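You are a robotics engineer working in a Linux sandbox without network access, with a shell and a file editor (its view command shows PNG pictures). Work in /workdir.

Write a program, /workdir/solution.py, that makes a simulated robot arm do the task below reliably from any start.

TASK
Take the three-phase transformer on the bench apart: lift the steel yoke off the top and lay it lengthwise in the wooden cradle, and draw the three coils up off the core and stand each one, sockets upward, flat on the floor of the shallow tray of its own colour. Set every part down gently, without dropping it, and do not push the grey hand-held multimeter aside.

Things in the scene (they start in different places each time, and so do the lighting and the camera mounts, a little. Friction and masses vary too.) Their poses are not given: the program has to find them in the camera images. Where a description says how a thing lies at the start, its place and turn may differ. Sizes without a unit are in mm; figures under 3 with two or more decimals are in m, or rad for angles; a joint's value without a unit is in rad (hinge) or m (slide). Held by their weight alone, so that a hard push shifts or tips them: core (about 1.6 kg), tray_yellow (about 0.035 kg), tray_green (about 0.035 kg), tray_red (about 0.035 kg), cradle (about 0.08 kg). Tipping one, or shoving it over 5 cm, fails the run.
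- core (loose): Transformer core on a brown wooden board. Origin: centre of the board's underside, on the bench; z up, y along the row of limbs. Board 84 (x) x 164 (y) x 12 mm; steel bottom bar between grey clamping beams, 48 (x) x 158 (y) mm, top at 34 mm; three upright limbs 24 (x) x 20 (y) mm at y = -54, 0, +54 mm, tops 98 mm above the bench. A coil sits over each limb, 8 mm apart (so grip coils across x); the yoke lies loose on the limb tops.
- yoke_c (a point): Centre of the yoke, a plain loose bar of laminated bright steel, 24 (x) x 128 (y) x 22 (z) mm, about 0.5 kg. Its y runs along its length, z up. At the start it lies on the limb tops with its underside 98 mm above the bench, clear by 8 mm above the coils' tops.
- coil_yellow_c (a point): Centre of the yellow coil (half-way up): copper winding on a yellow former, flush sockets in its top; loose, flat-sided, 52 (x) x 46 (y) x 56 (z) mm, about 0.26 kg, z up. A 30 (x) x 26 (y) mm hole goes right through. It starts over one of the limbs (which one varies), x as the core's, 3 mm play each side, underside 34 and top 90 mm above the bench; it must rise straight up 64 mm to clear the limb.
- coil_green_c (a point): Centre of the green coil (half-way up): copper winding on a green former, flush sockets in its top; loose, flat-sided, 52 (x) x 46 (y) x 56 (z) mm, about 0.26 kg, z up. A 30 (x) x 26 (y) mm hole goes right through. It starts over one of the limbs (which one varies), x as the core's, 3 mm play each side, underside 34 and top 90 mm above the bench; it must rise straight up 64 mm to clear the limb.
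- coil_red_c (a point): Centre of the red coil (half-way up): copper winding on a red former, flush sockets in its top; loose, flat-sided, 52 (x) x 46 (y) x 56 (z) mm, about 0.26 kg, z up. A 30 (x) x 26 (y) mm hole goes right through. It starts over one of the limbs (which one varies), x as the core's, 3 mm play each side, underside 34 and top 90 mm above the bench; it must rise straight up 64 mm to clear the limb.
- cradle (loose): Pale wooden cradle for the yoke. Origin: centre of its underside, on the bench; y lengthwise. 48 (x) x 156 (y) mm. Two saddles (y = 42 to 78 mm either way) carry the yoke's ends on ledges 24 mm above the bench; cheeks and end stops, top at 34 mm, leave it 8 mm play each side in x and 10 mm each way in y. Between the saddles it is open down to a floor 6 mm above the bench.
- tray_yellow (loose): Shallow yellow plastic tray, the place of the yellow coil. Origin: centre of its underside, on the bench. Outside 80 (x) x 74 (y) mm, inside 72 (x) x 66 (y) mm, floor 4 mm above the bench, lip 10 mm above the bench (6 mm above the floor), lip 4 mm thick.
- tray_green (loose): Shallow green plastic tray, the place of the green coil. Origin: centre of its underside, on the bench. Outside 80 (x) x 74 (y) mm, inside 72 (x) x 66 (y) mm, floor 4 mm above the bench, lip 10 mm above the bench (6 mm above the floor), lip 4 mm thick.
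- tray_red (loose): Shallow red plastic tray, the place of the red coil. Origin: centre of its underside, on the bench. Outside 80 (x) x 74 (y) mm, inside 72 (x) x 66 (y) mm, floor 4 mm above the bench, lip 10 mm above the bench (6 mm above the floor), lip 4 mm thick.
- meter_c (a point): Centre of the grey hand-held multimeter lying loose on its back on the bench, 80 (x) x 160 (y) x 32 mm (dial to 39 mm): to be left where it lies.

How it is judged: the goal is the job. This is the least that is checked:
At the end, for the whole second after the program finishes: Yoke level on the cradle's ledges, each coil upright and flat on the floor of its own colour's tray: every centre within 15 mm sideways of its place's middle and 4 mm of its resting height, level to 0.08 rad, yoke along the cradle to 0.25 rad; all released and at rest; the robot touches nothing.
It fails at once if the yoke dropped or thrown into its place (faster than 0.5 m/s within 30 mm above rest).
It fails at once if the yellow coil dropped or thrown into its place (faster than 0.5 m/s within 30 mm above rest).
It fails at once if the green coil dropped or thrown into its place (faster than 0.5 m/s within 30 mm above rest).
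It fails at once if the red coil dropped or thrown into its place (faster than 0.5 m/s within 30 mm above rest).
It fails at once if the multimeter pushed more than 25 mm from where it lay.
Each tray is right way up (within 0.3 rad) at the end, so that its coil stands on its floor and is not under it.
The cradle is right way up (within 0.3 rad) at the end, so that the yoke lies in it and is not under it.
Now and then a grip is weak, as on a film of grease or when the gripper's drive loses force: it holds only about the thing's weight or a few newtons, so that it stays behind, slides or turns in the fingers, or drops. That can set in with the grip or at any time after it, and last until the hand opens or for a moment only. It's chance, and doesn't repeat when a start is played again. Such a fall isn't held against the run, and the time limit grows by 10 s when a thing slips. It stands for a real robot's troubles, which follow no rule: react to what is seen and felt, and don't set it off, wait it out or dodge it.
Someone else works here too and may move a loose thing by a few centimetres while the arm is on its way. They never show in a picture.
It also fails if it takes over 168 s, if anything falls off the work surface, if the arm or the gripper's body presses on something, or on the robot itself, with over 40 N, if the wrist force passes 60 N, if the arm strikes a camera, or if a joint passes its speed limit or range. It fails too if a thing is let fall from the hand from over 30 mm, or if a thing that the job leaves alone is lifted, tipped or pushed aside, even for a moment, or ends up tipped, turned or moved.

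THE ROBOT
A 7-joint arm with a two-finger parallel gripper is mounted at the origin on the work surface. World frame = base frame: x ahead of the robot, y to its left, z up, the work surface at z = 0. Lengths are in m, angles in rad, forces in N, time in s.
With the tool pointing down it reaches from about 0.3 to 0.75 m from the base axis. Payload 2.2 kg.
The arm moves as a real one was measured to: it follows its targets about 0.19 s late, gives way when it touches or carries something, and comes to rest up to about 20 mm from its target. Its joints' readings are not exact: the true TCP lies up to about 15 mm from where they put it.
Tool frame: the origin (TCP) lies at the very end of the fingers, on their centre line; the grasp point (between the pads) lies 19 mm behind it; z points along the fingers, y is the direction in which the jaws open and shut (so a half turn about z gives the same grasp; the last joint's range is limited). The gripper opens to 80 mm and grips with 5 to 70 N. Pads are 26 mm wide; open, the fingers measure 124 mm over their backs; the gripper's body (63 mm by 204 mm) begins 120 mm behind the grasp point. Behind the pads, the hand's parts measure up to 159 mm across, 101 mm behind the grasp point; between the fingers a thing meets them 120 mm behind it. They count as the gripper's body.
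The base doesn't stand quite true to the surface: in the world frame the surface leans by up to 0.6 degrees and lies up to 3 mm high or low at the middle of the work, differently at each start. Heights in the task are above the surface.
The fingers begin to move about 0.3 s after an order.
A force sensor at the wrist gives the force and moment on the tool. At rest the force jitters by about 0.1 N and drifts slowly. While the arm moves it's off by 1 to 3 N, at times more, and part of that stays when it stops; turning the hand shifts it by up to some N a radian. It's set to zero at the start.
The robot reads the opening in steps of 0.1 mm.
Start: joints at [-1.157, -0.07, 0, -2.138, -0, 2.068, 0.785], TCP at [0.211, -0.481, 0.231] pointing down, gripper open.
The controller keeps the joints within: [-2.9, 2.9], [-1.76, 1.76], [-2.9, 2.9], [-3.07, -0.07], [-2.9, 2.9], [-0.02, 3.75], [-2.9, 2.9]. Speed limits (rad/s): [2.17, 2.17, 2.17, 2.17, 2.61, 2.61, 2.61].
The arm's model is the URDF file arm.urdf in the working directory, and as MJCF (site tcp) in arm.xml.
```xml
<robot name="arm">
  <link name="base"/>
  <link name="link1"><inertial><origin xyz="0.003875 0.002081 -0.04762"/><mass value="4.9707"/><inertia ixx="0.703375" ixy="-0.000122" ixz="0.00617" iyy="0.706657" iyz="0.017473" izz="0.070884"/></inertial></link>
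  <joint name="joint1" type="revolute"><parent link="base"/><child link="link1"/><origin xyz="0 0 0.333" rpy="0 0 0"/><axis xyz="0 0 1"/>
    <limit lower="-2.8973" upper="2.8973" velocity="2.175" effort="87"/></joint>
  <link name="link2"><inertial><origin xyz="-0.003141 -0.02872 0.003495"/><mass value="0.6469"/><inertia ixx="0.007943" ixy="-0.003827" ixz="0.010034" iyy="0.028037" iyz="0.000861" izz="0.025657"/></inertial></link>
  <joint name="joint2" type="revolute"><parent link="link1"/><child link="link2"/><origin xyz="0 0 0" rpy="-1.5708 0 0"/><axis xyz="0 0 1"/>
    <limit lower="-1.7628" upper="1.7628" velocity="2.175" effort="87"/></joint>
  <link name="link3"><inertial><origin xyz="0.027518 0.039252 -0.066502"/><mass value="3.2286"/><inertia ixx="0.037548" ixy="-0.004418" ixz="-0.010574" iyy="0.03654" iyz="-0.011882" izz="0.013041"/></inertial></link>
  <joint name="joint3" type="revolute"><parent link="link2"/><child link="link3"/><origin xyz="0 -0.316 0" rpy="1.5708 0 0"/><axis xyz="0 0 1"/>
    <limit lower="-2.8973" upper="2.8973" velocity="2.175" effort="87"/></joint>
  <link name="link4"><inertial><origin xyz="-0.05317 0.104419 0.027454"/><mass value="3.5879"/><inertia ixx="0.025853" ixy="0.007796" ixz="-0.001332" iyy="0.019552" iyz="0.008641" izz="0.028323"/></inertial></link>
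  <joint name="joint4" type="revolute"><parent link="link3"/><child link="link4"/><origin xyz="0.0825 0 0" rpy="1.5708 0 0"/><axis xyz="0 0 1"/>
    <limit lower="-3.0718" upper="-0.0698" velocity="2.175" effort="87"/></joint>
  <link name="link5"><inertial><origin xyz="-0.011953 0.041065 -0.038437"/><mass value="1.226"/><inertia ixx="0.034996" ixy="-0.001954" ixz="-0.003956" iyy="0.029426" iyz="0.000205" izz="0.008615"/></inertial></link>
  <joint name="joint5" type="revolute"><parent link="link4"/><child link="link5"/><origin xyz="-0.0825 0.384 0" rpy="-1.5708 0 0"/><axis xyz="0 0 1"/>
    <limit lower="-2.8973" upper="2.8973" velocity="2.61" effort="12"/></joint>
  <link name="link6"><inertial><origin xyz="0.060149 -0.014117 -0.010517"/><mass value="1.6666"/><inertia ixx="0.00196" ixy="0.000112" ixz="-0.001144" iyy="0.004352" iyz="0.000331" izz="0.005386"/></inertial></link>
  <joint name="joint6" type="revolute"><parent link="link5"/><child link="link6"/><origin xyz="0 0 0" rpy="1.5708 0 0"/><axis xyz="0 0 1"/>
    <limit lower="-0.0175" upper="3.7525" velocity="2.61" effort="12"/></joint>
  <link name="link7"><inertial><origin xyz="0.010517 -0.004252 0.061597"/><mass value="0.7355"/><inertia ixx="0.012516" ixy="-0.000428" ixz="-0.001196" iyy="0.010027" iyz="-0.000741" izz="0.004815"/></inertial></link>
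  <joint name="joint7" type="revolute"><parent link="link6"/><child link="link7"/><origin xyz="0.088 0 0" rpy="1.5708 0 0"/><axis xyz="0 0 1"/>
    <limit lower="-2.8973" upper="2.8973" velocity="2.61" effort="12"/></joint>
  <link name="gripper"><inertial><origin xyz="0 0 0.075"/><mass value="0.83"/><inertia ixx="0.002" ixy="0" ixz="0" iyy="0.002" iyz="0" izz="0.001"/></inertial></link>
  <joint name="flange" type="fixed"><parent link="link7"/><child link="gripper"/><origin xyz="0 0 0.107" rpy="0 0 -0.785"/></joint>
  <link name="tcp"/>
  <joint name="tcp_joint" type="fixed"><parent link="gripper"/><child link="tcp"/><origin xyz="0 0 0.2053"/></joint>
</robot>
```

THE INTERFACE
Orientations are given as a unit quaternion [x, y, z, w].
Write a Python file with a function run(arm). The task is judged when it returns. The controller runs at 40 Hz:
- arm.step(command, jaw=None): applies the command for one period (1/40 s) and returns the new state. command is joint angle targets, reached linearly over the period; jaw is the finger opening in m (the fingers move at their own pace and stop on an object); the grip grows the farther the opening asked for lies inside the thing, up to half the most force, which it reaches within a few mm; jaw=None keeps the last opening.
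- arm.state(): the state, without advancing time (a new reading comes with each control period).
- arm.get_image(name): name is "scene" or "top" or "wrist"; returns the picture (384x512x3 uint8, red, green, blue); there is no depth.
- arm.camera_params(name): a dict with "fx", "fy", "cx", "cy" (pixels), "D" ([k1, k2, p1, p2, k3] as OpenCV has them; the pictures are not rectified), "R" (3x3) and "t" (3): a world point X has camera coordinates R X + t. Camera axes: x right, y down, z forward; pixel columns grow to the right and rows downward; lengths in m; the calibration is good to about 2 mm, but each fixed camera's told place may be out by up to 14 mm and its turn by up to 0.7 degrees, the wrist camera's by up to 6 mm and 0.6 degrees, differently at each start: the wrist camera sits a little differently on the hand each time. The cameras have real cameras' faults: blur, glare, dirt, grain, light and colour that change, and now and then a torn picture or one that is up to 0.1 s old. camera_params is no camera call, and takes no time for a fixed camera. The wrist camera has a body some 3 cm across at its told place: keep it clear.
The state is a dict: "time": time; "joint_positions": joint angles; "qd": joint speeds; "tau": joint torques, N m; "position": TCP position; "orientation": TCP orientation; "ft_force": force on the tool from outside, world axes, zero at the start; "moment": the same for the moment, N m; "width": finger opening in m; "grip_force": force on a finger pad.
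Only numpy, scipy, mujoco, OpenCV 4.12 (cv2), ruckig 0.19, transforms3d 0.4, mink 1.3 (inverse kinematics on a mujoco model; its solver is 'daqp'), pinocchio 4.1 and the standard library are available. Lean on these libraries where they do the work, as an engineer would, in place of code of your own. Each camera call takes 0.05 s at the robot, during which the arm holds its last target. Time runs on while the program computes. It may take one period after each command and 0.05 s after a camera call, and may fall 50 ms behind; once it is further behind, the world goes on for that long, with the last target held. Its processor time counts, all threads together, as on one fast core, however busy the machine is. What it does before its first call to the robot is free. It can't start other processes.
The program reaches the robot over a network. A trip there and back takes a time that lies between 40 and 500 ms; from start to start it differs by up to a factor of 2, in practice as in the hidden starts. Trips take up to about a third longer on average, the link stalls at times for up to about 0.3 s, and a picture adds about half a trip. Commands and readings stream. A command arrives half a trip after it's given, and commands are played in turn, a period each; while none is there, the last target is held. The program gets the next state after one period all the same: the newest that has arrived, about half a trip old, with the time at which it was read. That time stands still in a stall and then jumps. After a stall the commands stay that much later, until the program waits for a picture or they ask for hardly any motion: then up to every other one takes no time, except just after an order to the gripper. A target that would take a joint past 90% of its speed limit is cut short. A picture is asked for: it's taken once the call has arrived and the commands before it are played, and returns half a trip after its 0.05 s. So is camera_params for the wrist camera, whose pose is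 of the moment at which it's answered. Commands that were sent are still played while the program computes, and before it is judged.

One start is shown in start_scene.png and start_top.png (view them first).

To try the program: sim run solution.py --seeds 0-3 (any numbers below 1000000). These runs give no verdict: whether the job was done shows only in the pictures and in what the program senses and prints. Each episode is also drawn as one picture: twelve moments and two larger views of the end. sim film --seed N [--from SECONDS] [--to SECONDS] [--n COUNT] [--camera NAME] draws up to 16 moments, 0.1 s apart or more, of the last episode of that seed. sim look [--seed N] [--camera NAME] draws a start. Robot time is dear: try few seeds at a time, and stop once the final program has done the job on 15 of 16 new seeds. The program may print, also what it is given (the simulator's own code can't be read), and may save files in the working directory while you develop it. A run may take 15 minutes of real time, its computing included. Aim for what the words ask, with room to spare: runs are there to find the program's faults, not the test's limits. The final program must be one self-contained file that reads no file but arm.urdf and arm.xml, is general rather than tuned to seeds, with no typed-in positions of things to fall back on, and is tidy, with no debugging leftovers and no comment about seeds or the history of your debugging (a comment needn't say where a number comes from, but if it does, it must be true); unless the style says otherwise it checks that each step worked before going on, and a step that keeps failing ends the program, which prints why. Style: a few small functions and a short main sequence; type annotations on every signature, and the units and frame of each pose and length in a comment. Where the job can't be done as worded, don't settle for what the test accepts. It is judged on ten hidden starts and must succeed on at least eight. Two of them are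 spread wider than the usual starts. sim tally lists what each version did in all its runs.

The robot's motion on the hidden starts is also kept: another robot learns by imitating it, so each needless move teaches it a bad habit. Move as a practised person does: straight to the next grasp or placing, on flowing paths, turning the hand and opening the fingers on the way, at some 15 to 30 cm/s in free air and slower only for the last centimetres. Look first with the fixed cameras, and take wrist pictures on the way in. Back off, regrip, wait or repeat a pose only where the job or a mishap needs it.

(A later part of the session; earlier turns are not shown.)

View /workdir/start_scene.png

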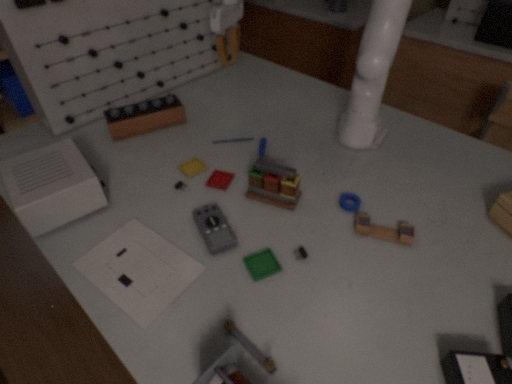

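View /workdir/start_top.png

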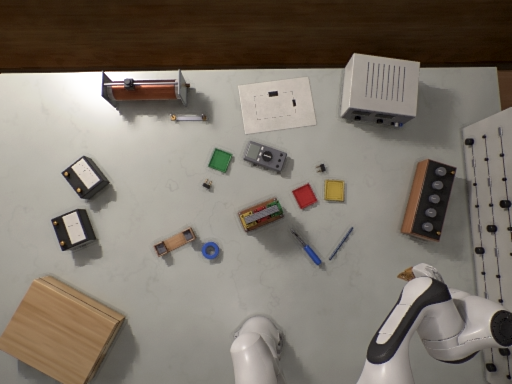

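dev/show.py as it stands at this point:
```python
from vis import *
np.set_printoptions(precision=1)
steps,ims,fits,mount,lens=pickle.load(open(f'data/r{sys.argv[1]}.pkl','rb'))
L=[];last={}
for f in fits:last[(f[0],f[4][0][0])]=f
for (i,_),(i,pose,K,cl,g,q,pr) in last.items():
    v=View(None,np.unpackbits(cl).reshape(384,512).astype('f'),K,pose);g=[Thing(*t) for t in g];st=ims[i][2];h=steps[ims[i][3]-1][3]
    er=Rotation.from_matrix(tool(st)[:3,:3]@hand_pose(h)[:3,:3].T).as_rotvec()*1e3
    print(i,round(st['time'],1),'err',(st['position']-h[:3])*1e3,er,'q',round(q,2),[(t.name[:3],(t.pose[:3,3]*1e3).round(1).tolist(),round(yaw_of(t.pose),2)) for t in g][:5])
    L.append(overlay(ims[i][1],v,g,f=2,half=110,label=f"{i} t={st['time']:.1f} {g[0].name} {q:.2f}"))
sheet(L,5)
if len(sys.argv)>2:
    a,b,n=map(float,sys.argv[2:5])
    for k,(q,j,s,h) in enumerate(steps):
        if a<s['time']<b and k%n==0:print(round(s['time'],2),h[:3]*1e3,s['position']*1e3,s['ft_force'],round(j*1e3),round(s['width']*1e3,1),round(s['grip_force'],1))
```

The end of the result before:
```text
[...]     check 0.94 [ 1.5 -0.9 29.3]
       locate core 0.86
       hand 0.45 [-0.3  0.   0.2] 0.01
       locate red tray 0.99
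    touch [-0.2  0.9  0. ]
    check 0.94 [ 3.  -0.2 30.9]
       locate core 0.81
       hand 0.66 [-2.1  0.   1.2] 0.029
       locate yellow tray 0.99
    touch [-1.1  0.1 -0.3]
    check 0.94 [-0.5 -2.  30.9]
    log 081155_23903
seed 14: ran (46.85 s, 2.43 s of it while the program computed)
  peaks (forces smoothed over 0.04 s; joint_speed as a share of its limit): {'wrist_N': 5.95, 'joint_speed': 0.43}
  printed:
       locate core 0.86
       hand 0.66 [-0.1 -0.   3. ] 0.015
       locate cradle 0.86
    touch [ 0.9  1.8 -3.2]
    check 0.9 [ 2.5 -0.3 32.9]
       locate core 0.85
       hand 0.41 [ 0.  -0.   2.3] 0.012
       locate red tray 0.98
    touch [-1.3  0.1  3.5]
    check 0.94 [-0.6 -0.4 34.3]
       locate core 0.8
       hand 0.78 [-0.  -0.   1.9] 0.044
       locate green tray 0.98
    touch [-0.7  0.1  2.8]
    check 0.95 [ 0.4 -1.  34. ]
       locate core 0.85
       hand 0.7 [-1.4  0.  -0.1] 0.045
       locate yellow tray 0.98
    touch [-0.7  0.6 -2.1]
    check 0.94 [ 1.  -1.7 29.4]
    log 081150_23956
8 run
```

```bash
cd /workdir; python dev/show.py 081155_23903 | cut -c1-170 | head -8; cp dev/m.png dev/m2.png;  python dev/show.py 081152_23900 31 37 4| cut -c1-170; sim tally
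```

View /workdir/dev/m.png

View /workdir/dev/m2.png

```text
3 6.7 err [ 0.4  0.7 -0.5] [ 0.2 -0.6  2.6] q 0.78 [('cor', [507.1, 152.3, 9.1], 0.3), ('yok', [507.1, 152.3, 118.1], 0.3), ('red', [522.9, 100.7, 71.1], 0.3), ('yel', [5
3 6.7 err [ 0.4  0.7 -0.5] [ 0.2 -0.6  2.6] q 0.94 [('yok', [505.3, 152.9, 118.1], 0.28)]
4 11.5 err [-0.2  0.3 -0.9] [-1.8  1.5  0.2] q 0.55 [('yok', [645.3, -244.1, 112.7], 0.21)]
4 11.5 err [-0.2  0.3 -0.9] [-1.8  1.5  0.2] q 0.53 [('cra', [637.9, -256.5, 8.9], 0.23)]
5 13.3 err [-1.7 -0.6 -1.1] [-1.3  2.  -0.4] q 0.61 [('yok', [652.6, -285.7, 150.4], 0.21)]
5 13.3 err [-1.7 -0.6 -1.1] [-1.3  2.  -0.4] q 0.96 [('cra', [637.2, -257.8, 9.1], 0.22)]
6 16.7 err [-0.9  1.9  0.6] [-1.8  2.1  3. ] q 0.89 [('cra', [636.8, -256.2, 8.8], 0.23)]
6 16.7 err [-0.9  1.9  0.6] [-1.8  2.1  3. ] q 0.95 [('yok', [638.0, -254.8, 43.4], 0.21)]
3 5.9 err [ 1.   0.5 -0.4] [ 0.  -2.   2.5] q 0.71 [('cor', [535.7, -3.9, 8.1], -0.2), ('yok', [535.7, -3.9, 117.1], -0.2), ('yel', [525.2, -56.9, 70.1], -0.2), ('gre', [
3 5.9 err [ 1.   0.5 -0.4] [ 0.  -2.   2.5] q 0.87 [('yok', [535.3, -5.0, 117.1], -0.2)]
4 10.2 err [ 0.7  0.3 -1.6] [ 2.5  1.3 -0.1] q 0.79 [('yok', [340.4, -233.8, 110.9], -0.41)]
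4 10.2 err [ 0.7  0.3 -1.6] [ 2.5  1.3 -0.1] q 0.9 [('cra', [359.4, -232.2, 6.3], -0.42)]
5 13.0 err [0.3 0.1 0.8] [-0.8 -1.   1.9] q 0.78 [('cra', [360.1, -231.3, 5.4], -0.42)]
5 13.0 err [0.3 0.1 0.8] [-0.8 -1.   1.9] q 0.84 [('yok', [361.8, -233.8, 41.6], -0.42)]
6 15.8 err [ 0.7 -0.3 -0.2] [-0.5 -1.6  1.9] q 0.73 [('cor', [537.4, -2.5, 10.4], -0.19), ('yel', [527.4, -55.5, 72.4], -0.19), ('gre', [537.4, -2.5, 72.4], -0.19), ('red
6 15.8 err [ 0.7 -0.3 -0.2] [-0.5 -1.6  1.9] q 0.93 [('red', [547.4, 51.2, 72.4], -0.19)]
7 20.3 err [-0.6 -0.1  0.8] [-3.2  2.2  1.4] q 0.42 [('red', [693.8, -170.6, 132.3], 0.22)]
7 20.3 err [-0.6 -0.1  0.8] [-3.2  2.2  1.4] q 1.0 [('red', [692.3, -162.5, 8.6], 0.26)]
8 23.0 err [-1.3  0.2  1. ] [-3.7  2.   2.3] q 0.95 [('red', [692.4, -161.2, 9.5], 0.26)]
8 23.0 err [-1.3  0.2  1. ] [-3.7  2.   2.3] q 0.89 [('red', [691.4, -160.3, 46.1], 0.26)]
9 25.3 err [-0.   0.1 -0.4] [-0.1  1.4  0.1] q 0.73 [('cor', [535.5, -5.3, 5.4], -0.19), ('yel', [525.4, -58.4, 67.4], -0.19), ('gre', [535.5, -5.3, 67.4], -0.19)]
9 25.3 err [-0.   0.1 -0.4] [-0.1  1.4  0.1] q 0.9 [('yel', [525.7, -57.8, 67.4], -0.19)]
10 29.9 err [ 0.4  0.4 -3.1] [-0.8  3.3  0.6] q 0.75 [('yel', [385.3, 203.4, 125.1], -0.41)]
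10 29.9 err [ 0.4  0.4 -3.1] [-0.8  3.3  0.6] q 0.99 [('yel', [388.5, 218.0, 8.2], -0.38)]
11 33.0 err [-0.1  0.8  0.5] [ 1.  -2.8  0.8] q 0.2 [('yel', [391.4, 227.0, 6.9], -0.39)]
11 33.0 err [-0.1  0.8  0.5] [ 1.  -2.8  0.8] q 0.67 [('yel', [389.7, 219.2, 33.9], -0.37)]
12 34.6 err [ 0.6  1.4 -1. ] [1.5 0.1 0.2] q 0.99 [('yel', [388.7, 216.6, 7.0], -0.37)]
12 34.6 err [ 0.6  1.4 -1. ] [1.5 0.1 0.2] q 0.82 [('yel', [396.6, 221.7, 38.7], 2.73)]
13 36.9 err [ 0.7  0.7 -0.3] [-0.4 -1.2  0.8] q 0.15 [('cor', [568.5, -32.3, 5.5], -0.59), ('gre', [568.5, -32.3, 67.5], -0.59)]
13 36.9 err [ 0.7  0.7 -0.3] [-0.4 -1.2  0.8] q 0.71 [('gre', [535.2, -5.2, 69.3], -0.19)]
14 41.8 err [ 0.3 -0.3 -0.8] [-2.1 -1.4  1.9] q 0.74 [('gre', [572.8, 335.7, 127.5], -0.1)]
14 41.8 err [ 0.3 -0.3 -0.8] [-2.1 -1.4  1.9] q 0.99 [('gre', [573.9, 350.7, 6.9], -0.08)]
15 44.5 err [-0.6  0.4  0.7] [-1.7 -3.7  0.5] q 0.94 [('gre', [573.2, 351.4, 6.9], -0.07)]
15 44.5 err [-0.6  0.4  0.7] [-1.7 -3.7  0.5] q 0.72 [('gre', [574.6, 352.5, 39.3], -0.07)]
31.02 [388.6 218.3  32.9] [388.  218.9  42.1] [ 0.8  0.1 -4.3] 42 50.5 34.9
31.12 [388.6 218.3  30.4] [388.2 218.9  38.5] [ 1.  -0.1 -3.4] 42 50.5 34.9
31.22 [388.6 218.3  27.9] [388.5 219.1  37.5] [ 0.8  0.2 -2.6] 42 50.5 34.9
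31.32 [388.6 218.3  25.4] [388.6 219.2  36.2] [ 0.8  0.1 -2.5] 42 50.5 34.9
31.42 [388.6 218.3  22.9] [388.4 219.1  33.8] [ 0.6 -0.2 -2.1] 42 50.5 34.9
31.42 [388.6 218.3  20.4] [388.4 219.1  33.8] [ 0.6 -0.2 -2.1] 42 50.5 34.9
31.62 [388.6 218.3  17.9] [388.1 218.9  28. ] [ 0.6 -0.3 -2.5] 42 50.5 34.9
31.71 [388.6 218.3  15.4] [388.1 218.8  25.6] [ 0.8 -0.6 -3. ] 42 50.5 34.9
31.82 [388.6 218.3  13.2] [388.7 219.2  24.3] [ 1.1 -0.3 -0.4] 42 50.5 34.9
31.93 [388.6 218.3  13.5] [389.3 219.5  24.2] [-0.  -1.4  1.8] 64 50.5 34.9
32.02 [388.6 218.3  16.4] [389.9 219.9  24.1] [-0.4 -0.7  3.6] 64 50.5 34.8
32.09 [388.6 218.3  20.9] [390.3 220.1  24. ] [-0.6 -0.6  5. ] 64 50.5 34.8
32.22 [388.6 218.3  23.1] [391.1 220.6  24. ] [-1.1 -1.1  7.1] 64 50.5 34.8
32.3 [388.6 218.3  23.2] [391.5 220.8  24.1] [-0.8 -0.7  5.3] 64 50.5 34.8
32.98 [388.6 218.3  23.2] [388.5 219.1  23.7] [ 0.5 -0.1  0.1] 64 64.0 0.0
33.07 [388.6 218.3  24.5] [388.5 219.1  23.8] [ 0.6 -0.3  0.3] 64 64.0 0.0
33.17 [388.6 218.3  30.8] [388.5 219.1  23.7] [ 0.6 -0.2  0.1] 64 64.0 0.0
33.27 [388.6 218.3  44.8] [388.5 219.1  23.7] [ 0.5 -0.2  0. ] 64 64.0 0.0
33.34 [388.6 218.3  66.5] [388.5 219.1  23.8] [ 0.5 -0.2  0.1] 64 64.0 0.0
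33.46 [388.6 218.3  93.2] [388.5 219.1  24.5] [ 0.3 -0.1 -0.6] 64 64.0 0.0
33.57 [388.6 218.3 121.1] [388.4 219.1  30.9] [-0.  -0.3 -2.3] 64 64.0 0.0
33.66 [389.1 218.6 146.8] [388.4 219.1  44.4] [ 0.4  1.3 -0.3] 80 64.0 0.0
33.77 [389.7 219.2 166.5] [389.6 219.9  70.3] [ 0.8 -1.7 -0.4] 80 64.0 0.0
33.88 [389.7 219.2 178.3] [391.  220.8 102.3] [ 3.1 -1.3 -0.5] 80 64.0 0.0
33.98 [389.7 219.2 182.8] [391.4 221.1 131.3] [ 0.8  0.9 -0.2] 80 64.0 0.0
34.08 [389.7 219.2 183.4] [391.7 221.3 156. ] [1.1 0.4 0.3] 80 64.0 0.0
34.17 [389.7 219.2 183.4] [392.  221.5 173. ] [ 1.4 -0.4  2. ] 80 64.1 0.0
34.91 [390.1 218.6 183.3] [390.3 220.6 182.4] [ 0.6 -0.3  0.1] 80 80.0 0.0
35.02 [392.6 214.8 182.6] [390.3 220.6 182.4] [ 0.5 -0.2  0.1] 80 80.0 0.0
35.12 [399.1 204.8 180.8] [390.3 220.6 182.4] [ 0.5 -0.3 -0.1] 80 80.0 0.0
35.21 [409.8 188.3 177.9] [390.3 220.6 182.4] [ 0.6 -0.3 -0.1] 80 80.0 0.0
35.31 [423.7 166.8 174.1] [390.5 220.2 182.4] [-0.2  0.2 -0.1] 80 80.0 0.0
35.42 [438.7 143.7 169.9] [394.  213.9 182.1] [-0.1  1.1  0.9] 80 80.0 0.0
35.49 [453.8 120.5 165.8] [400.3 204.  180.5] [0.6 1.4 0.8] 80 80.0 0.0
35.62 [468.9  97.2 161.7] [415.6 180.2 175.8] [ 0.2  0.6 -0.8] 80 80.0 0.0
35.7 [484.   74.  157.5] [427.9 161.3 172.1] [-0.  -0.2  1.1] 80 80.0 0.0
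35.82 [499.   50.8 153.4] [445.2 135.2 167. ] [ 1.  -1.  -0.3] 80 80.0 0.0
35.92 [513.3  28.9 149.5] [460.  113.3 163. ] [ 0.8 -0.2 -0.3] 80 80.0 0.0
36.01 [524.6  11.3 146.4] [473.2  93.4 159.6] [-0.6  0.9 -1. ] 80 80.0 0.0
36.12 [531.8   0.3 144.4] [489.   69.4 155.6] [ 1.4 -0.7 -1.2] 80 80.0 0.0
36.21 [534.9  -4.4 143.5] [502.6  48.4 152.2] [2.1 0.8 1.7] 80 80.0 0.0
36.31 [535.5  -5.3 143.4] [516.7  26.3 148.6] [ 2.  -0.8 -0.6] 80 80.0 0.0
36.41 [535.5  -5.3 143.4] [527.7   9.  145.6] [ 1.4 -0.8 -0.1] 80 80.0 0.0
version 1, dev/cap.py: 2 runs, on seeds 0-1; peak wrist force 0 N, highest fall 0 mm, largest shift of a thing to be left alone 0 mm
version 2, dev/ex1.py: 1 runs, on seeds 1; peak wrist force 1 N, highest fall 0 mm, largest shift of a thing to be left alone 0 mm
version 3, dev/rec.py: 14 runs, on seeds 1-14; peak wrist force 11 N, highest fall 0 mm, largest shift of a thing to be left alone 0 mm
version 4, dev/inj.py: 4 runs, on seeds 5-8; peak wrist force 42 N, highest fall 104 mm, largest shift of a thing to be left alone 142 mm
The program as it stands hasn't run.
```

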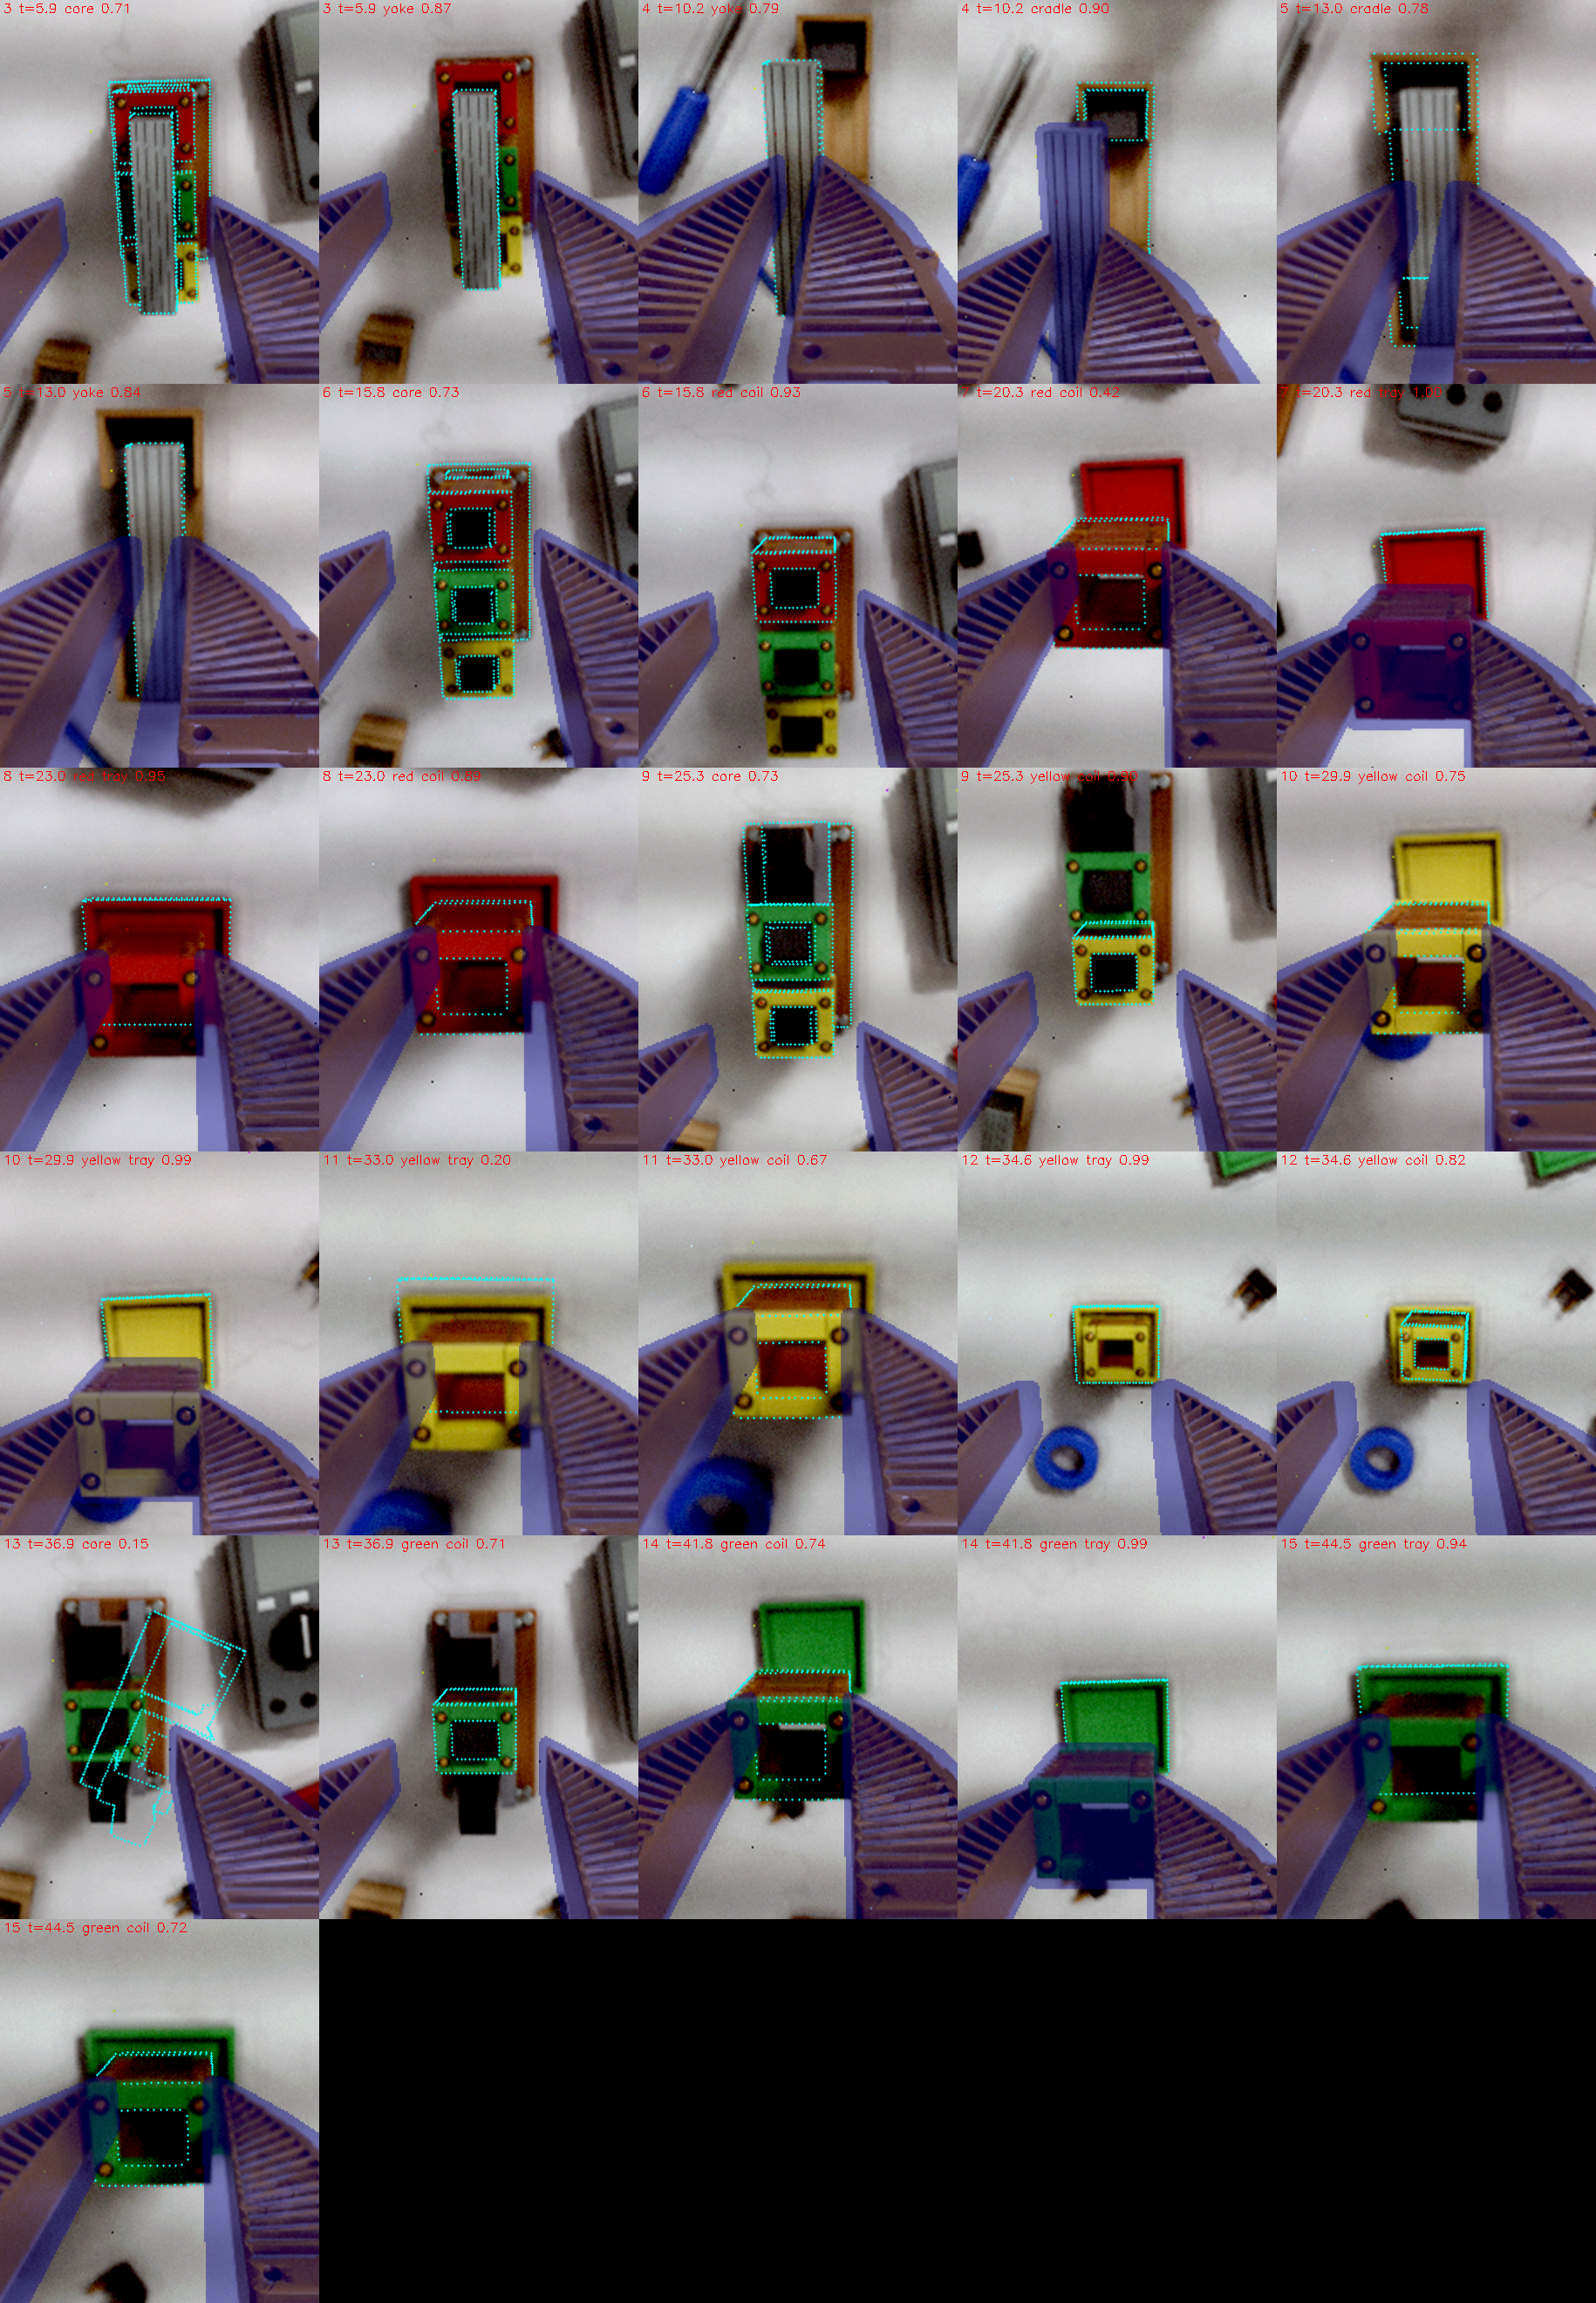

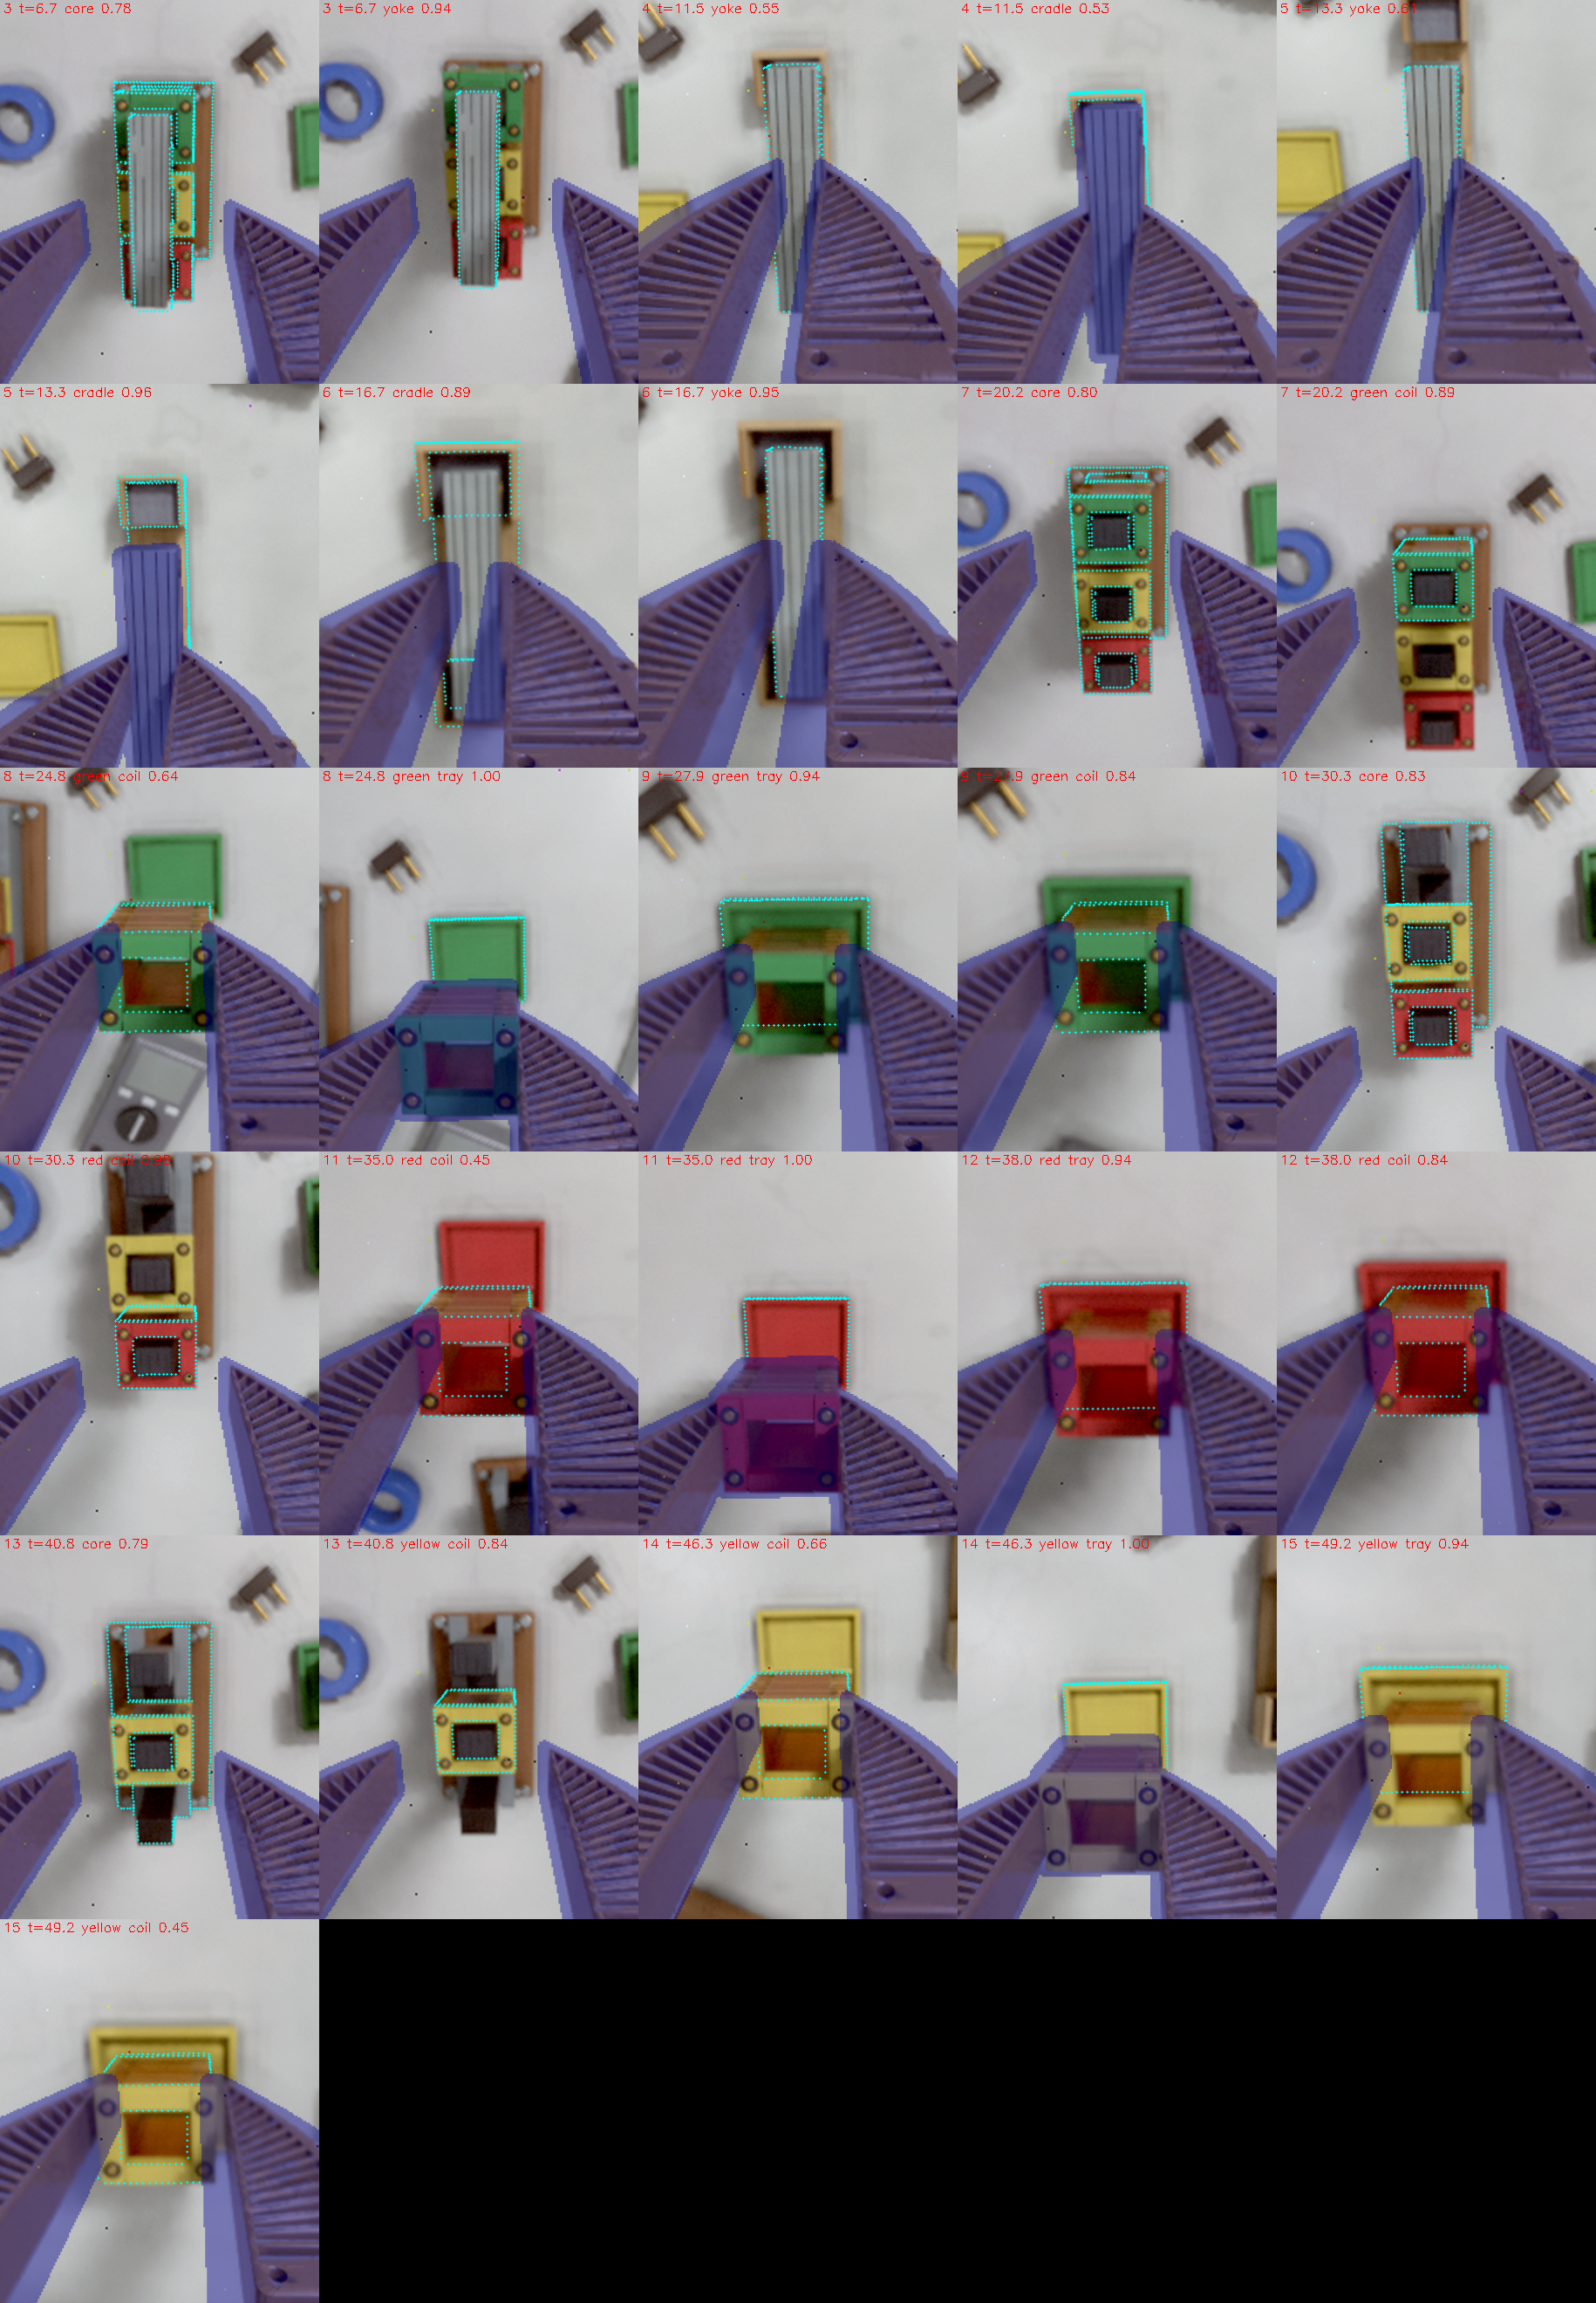

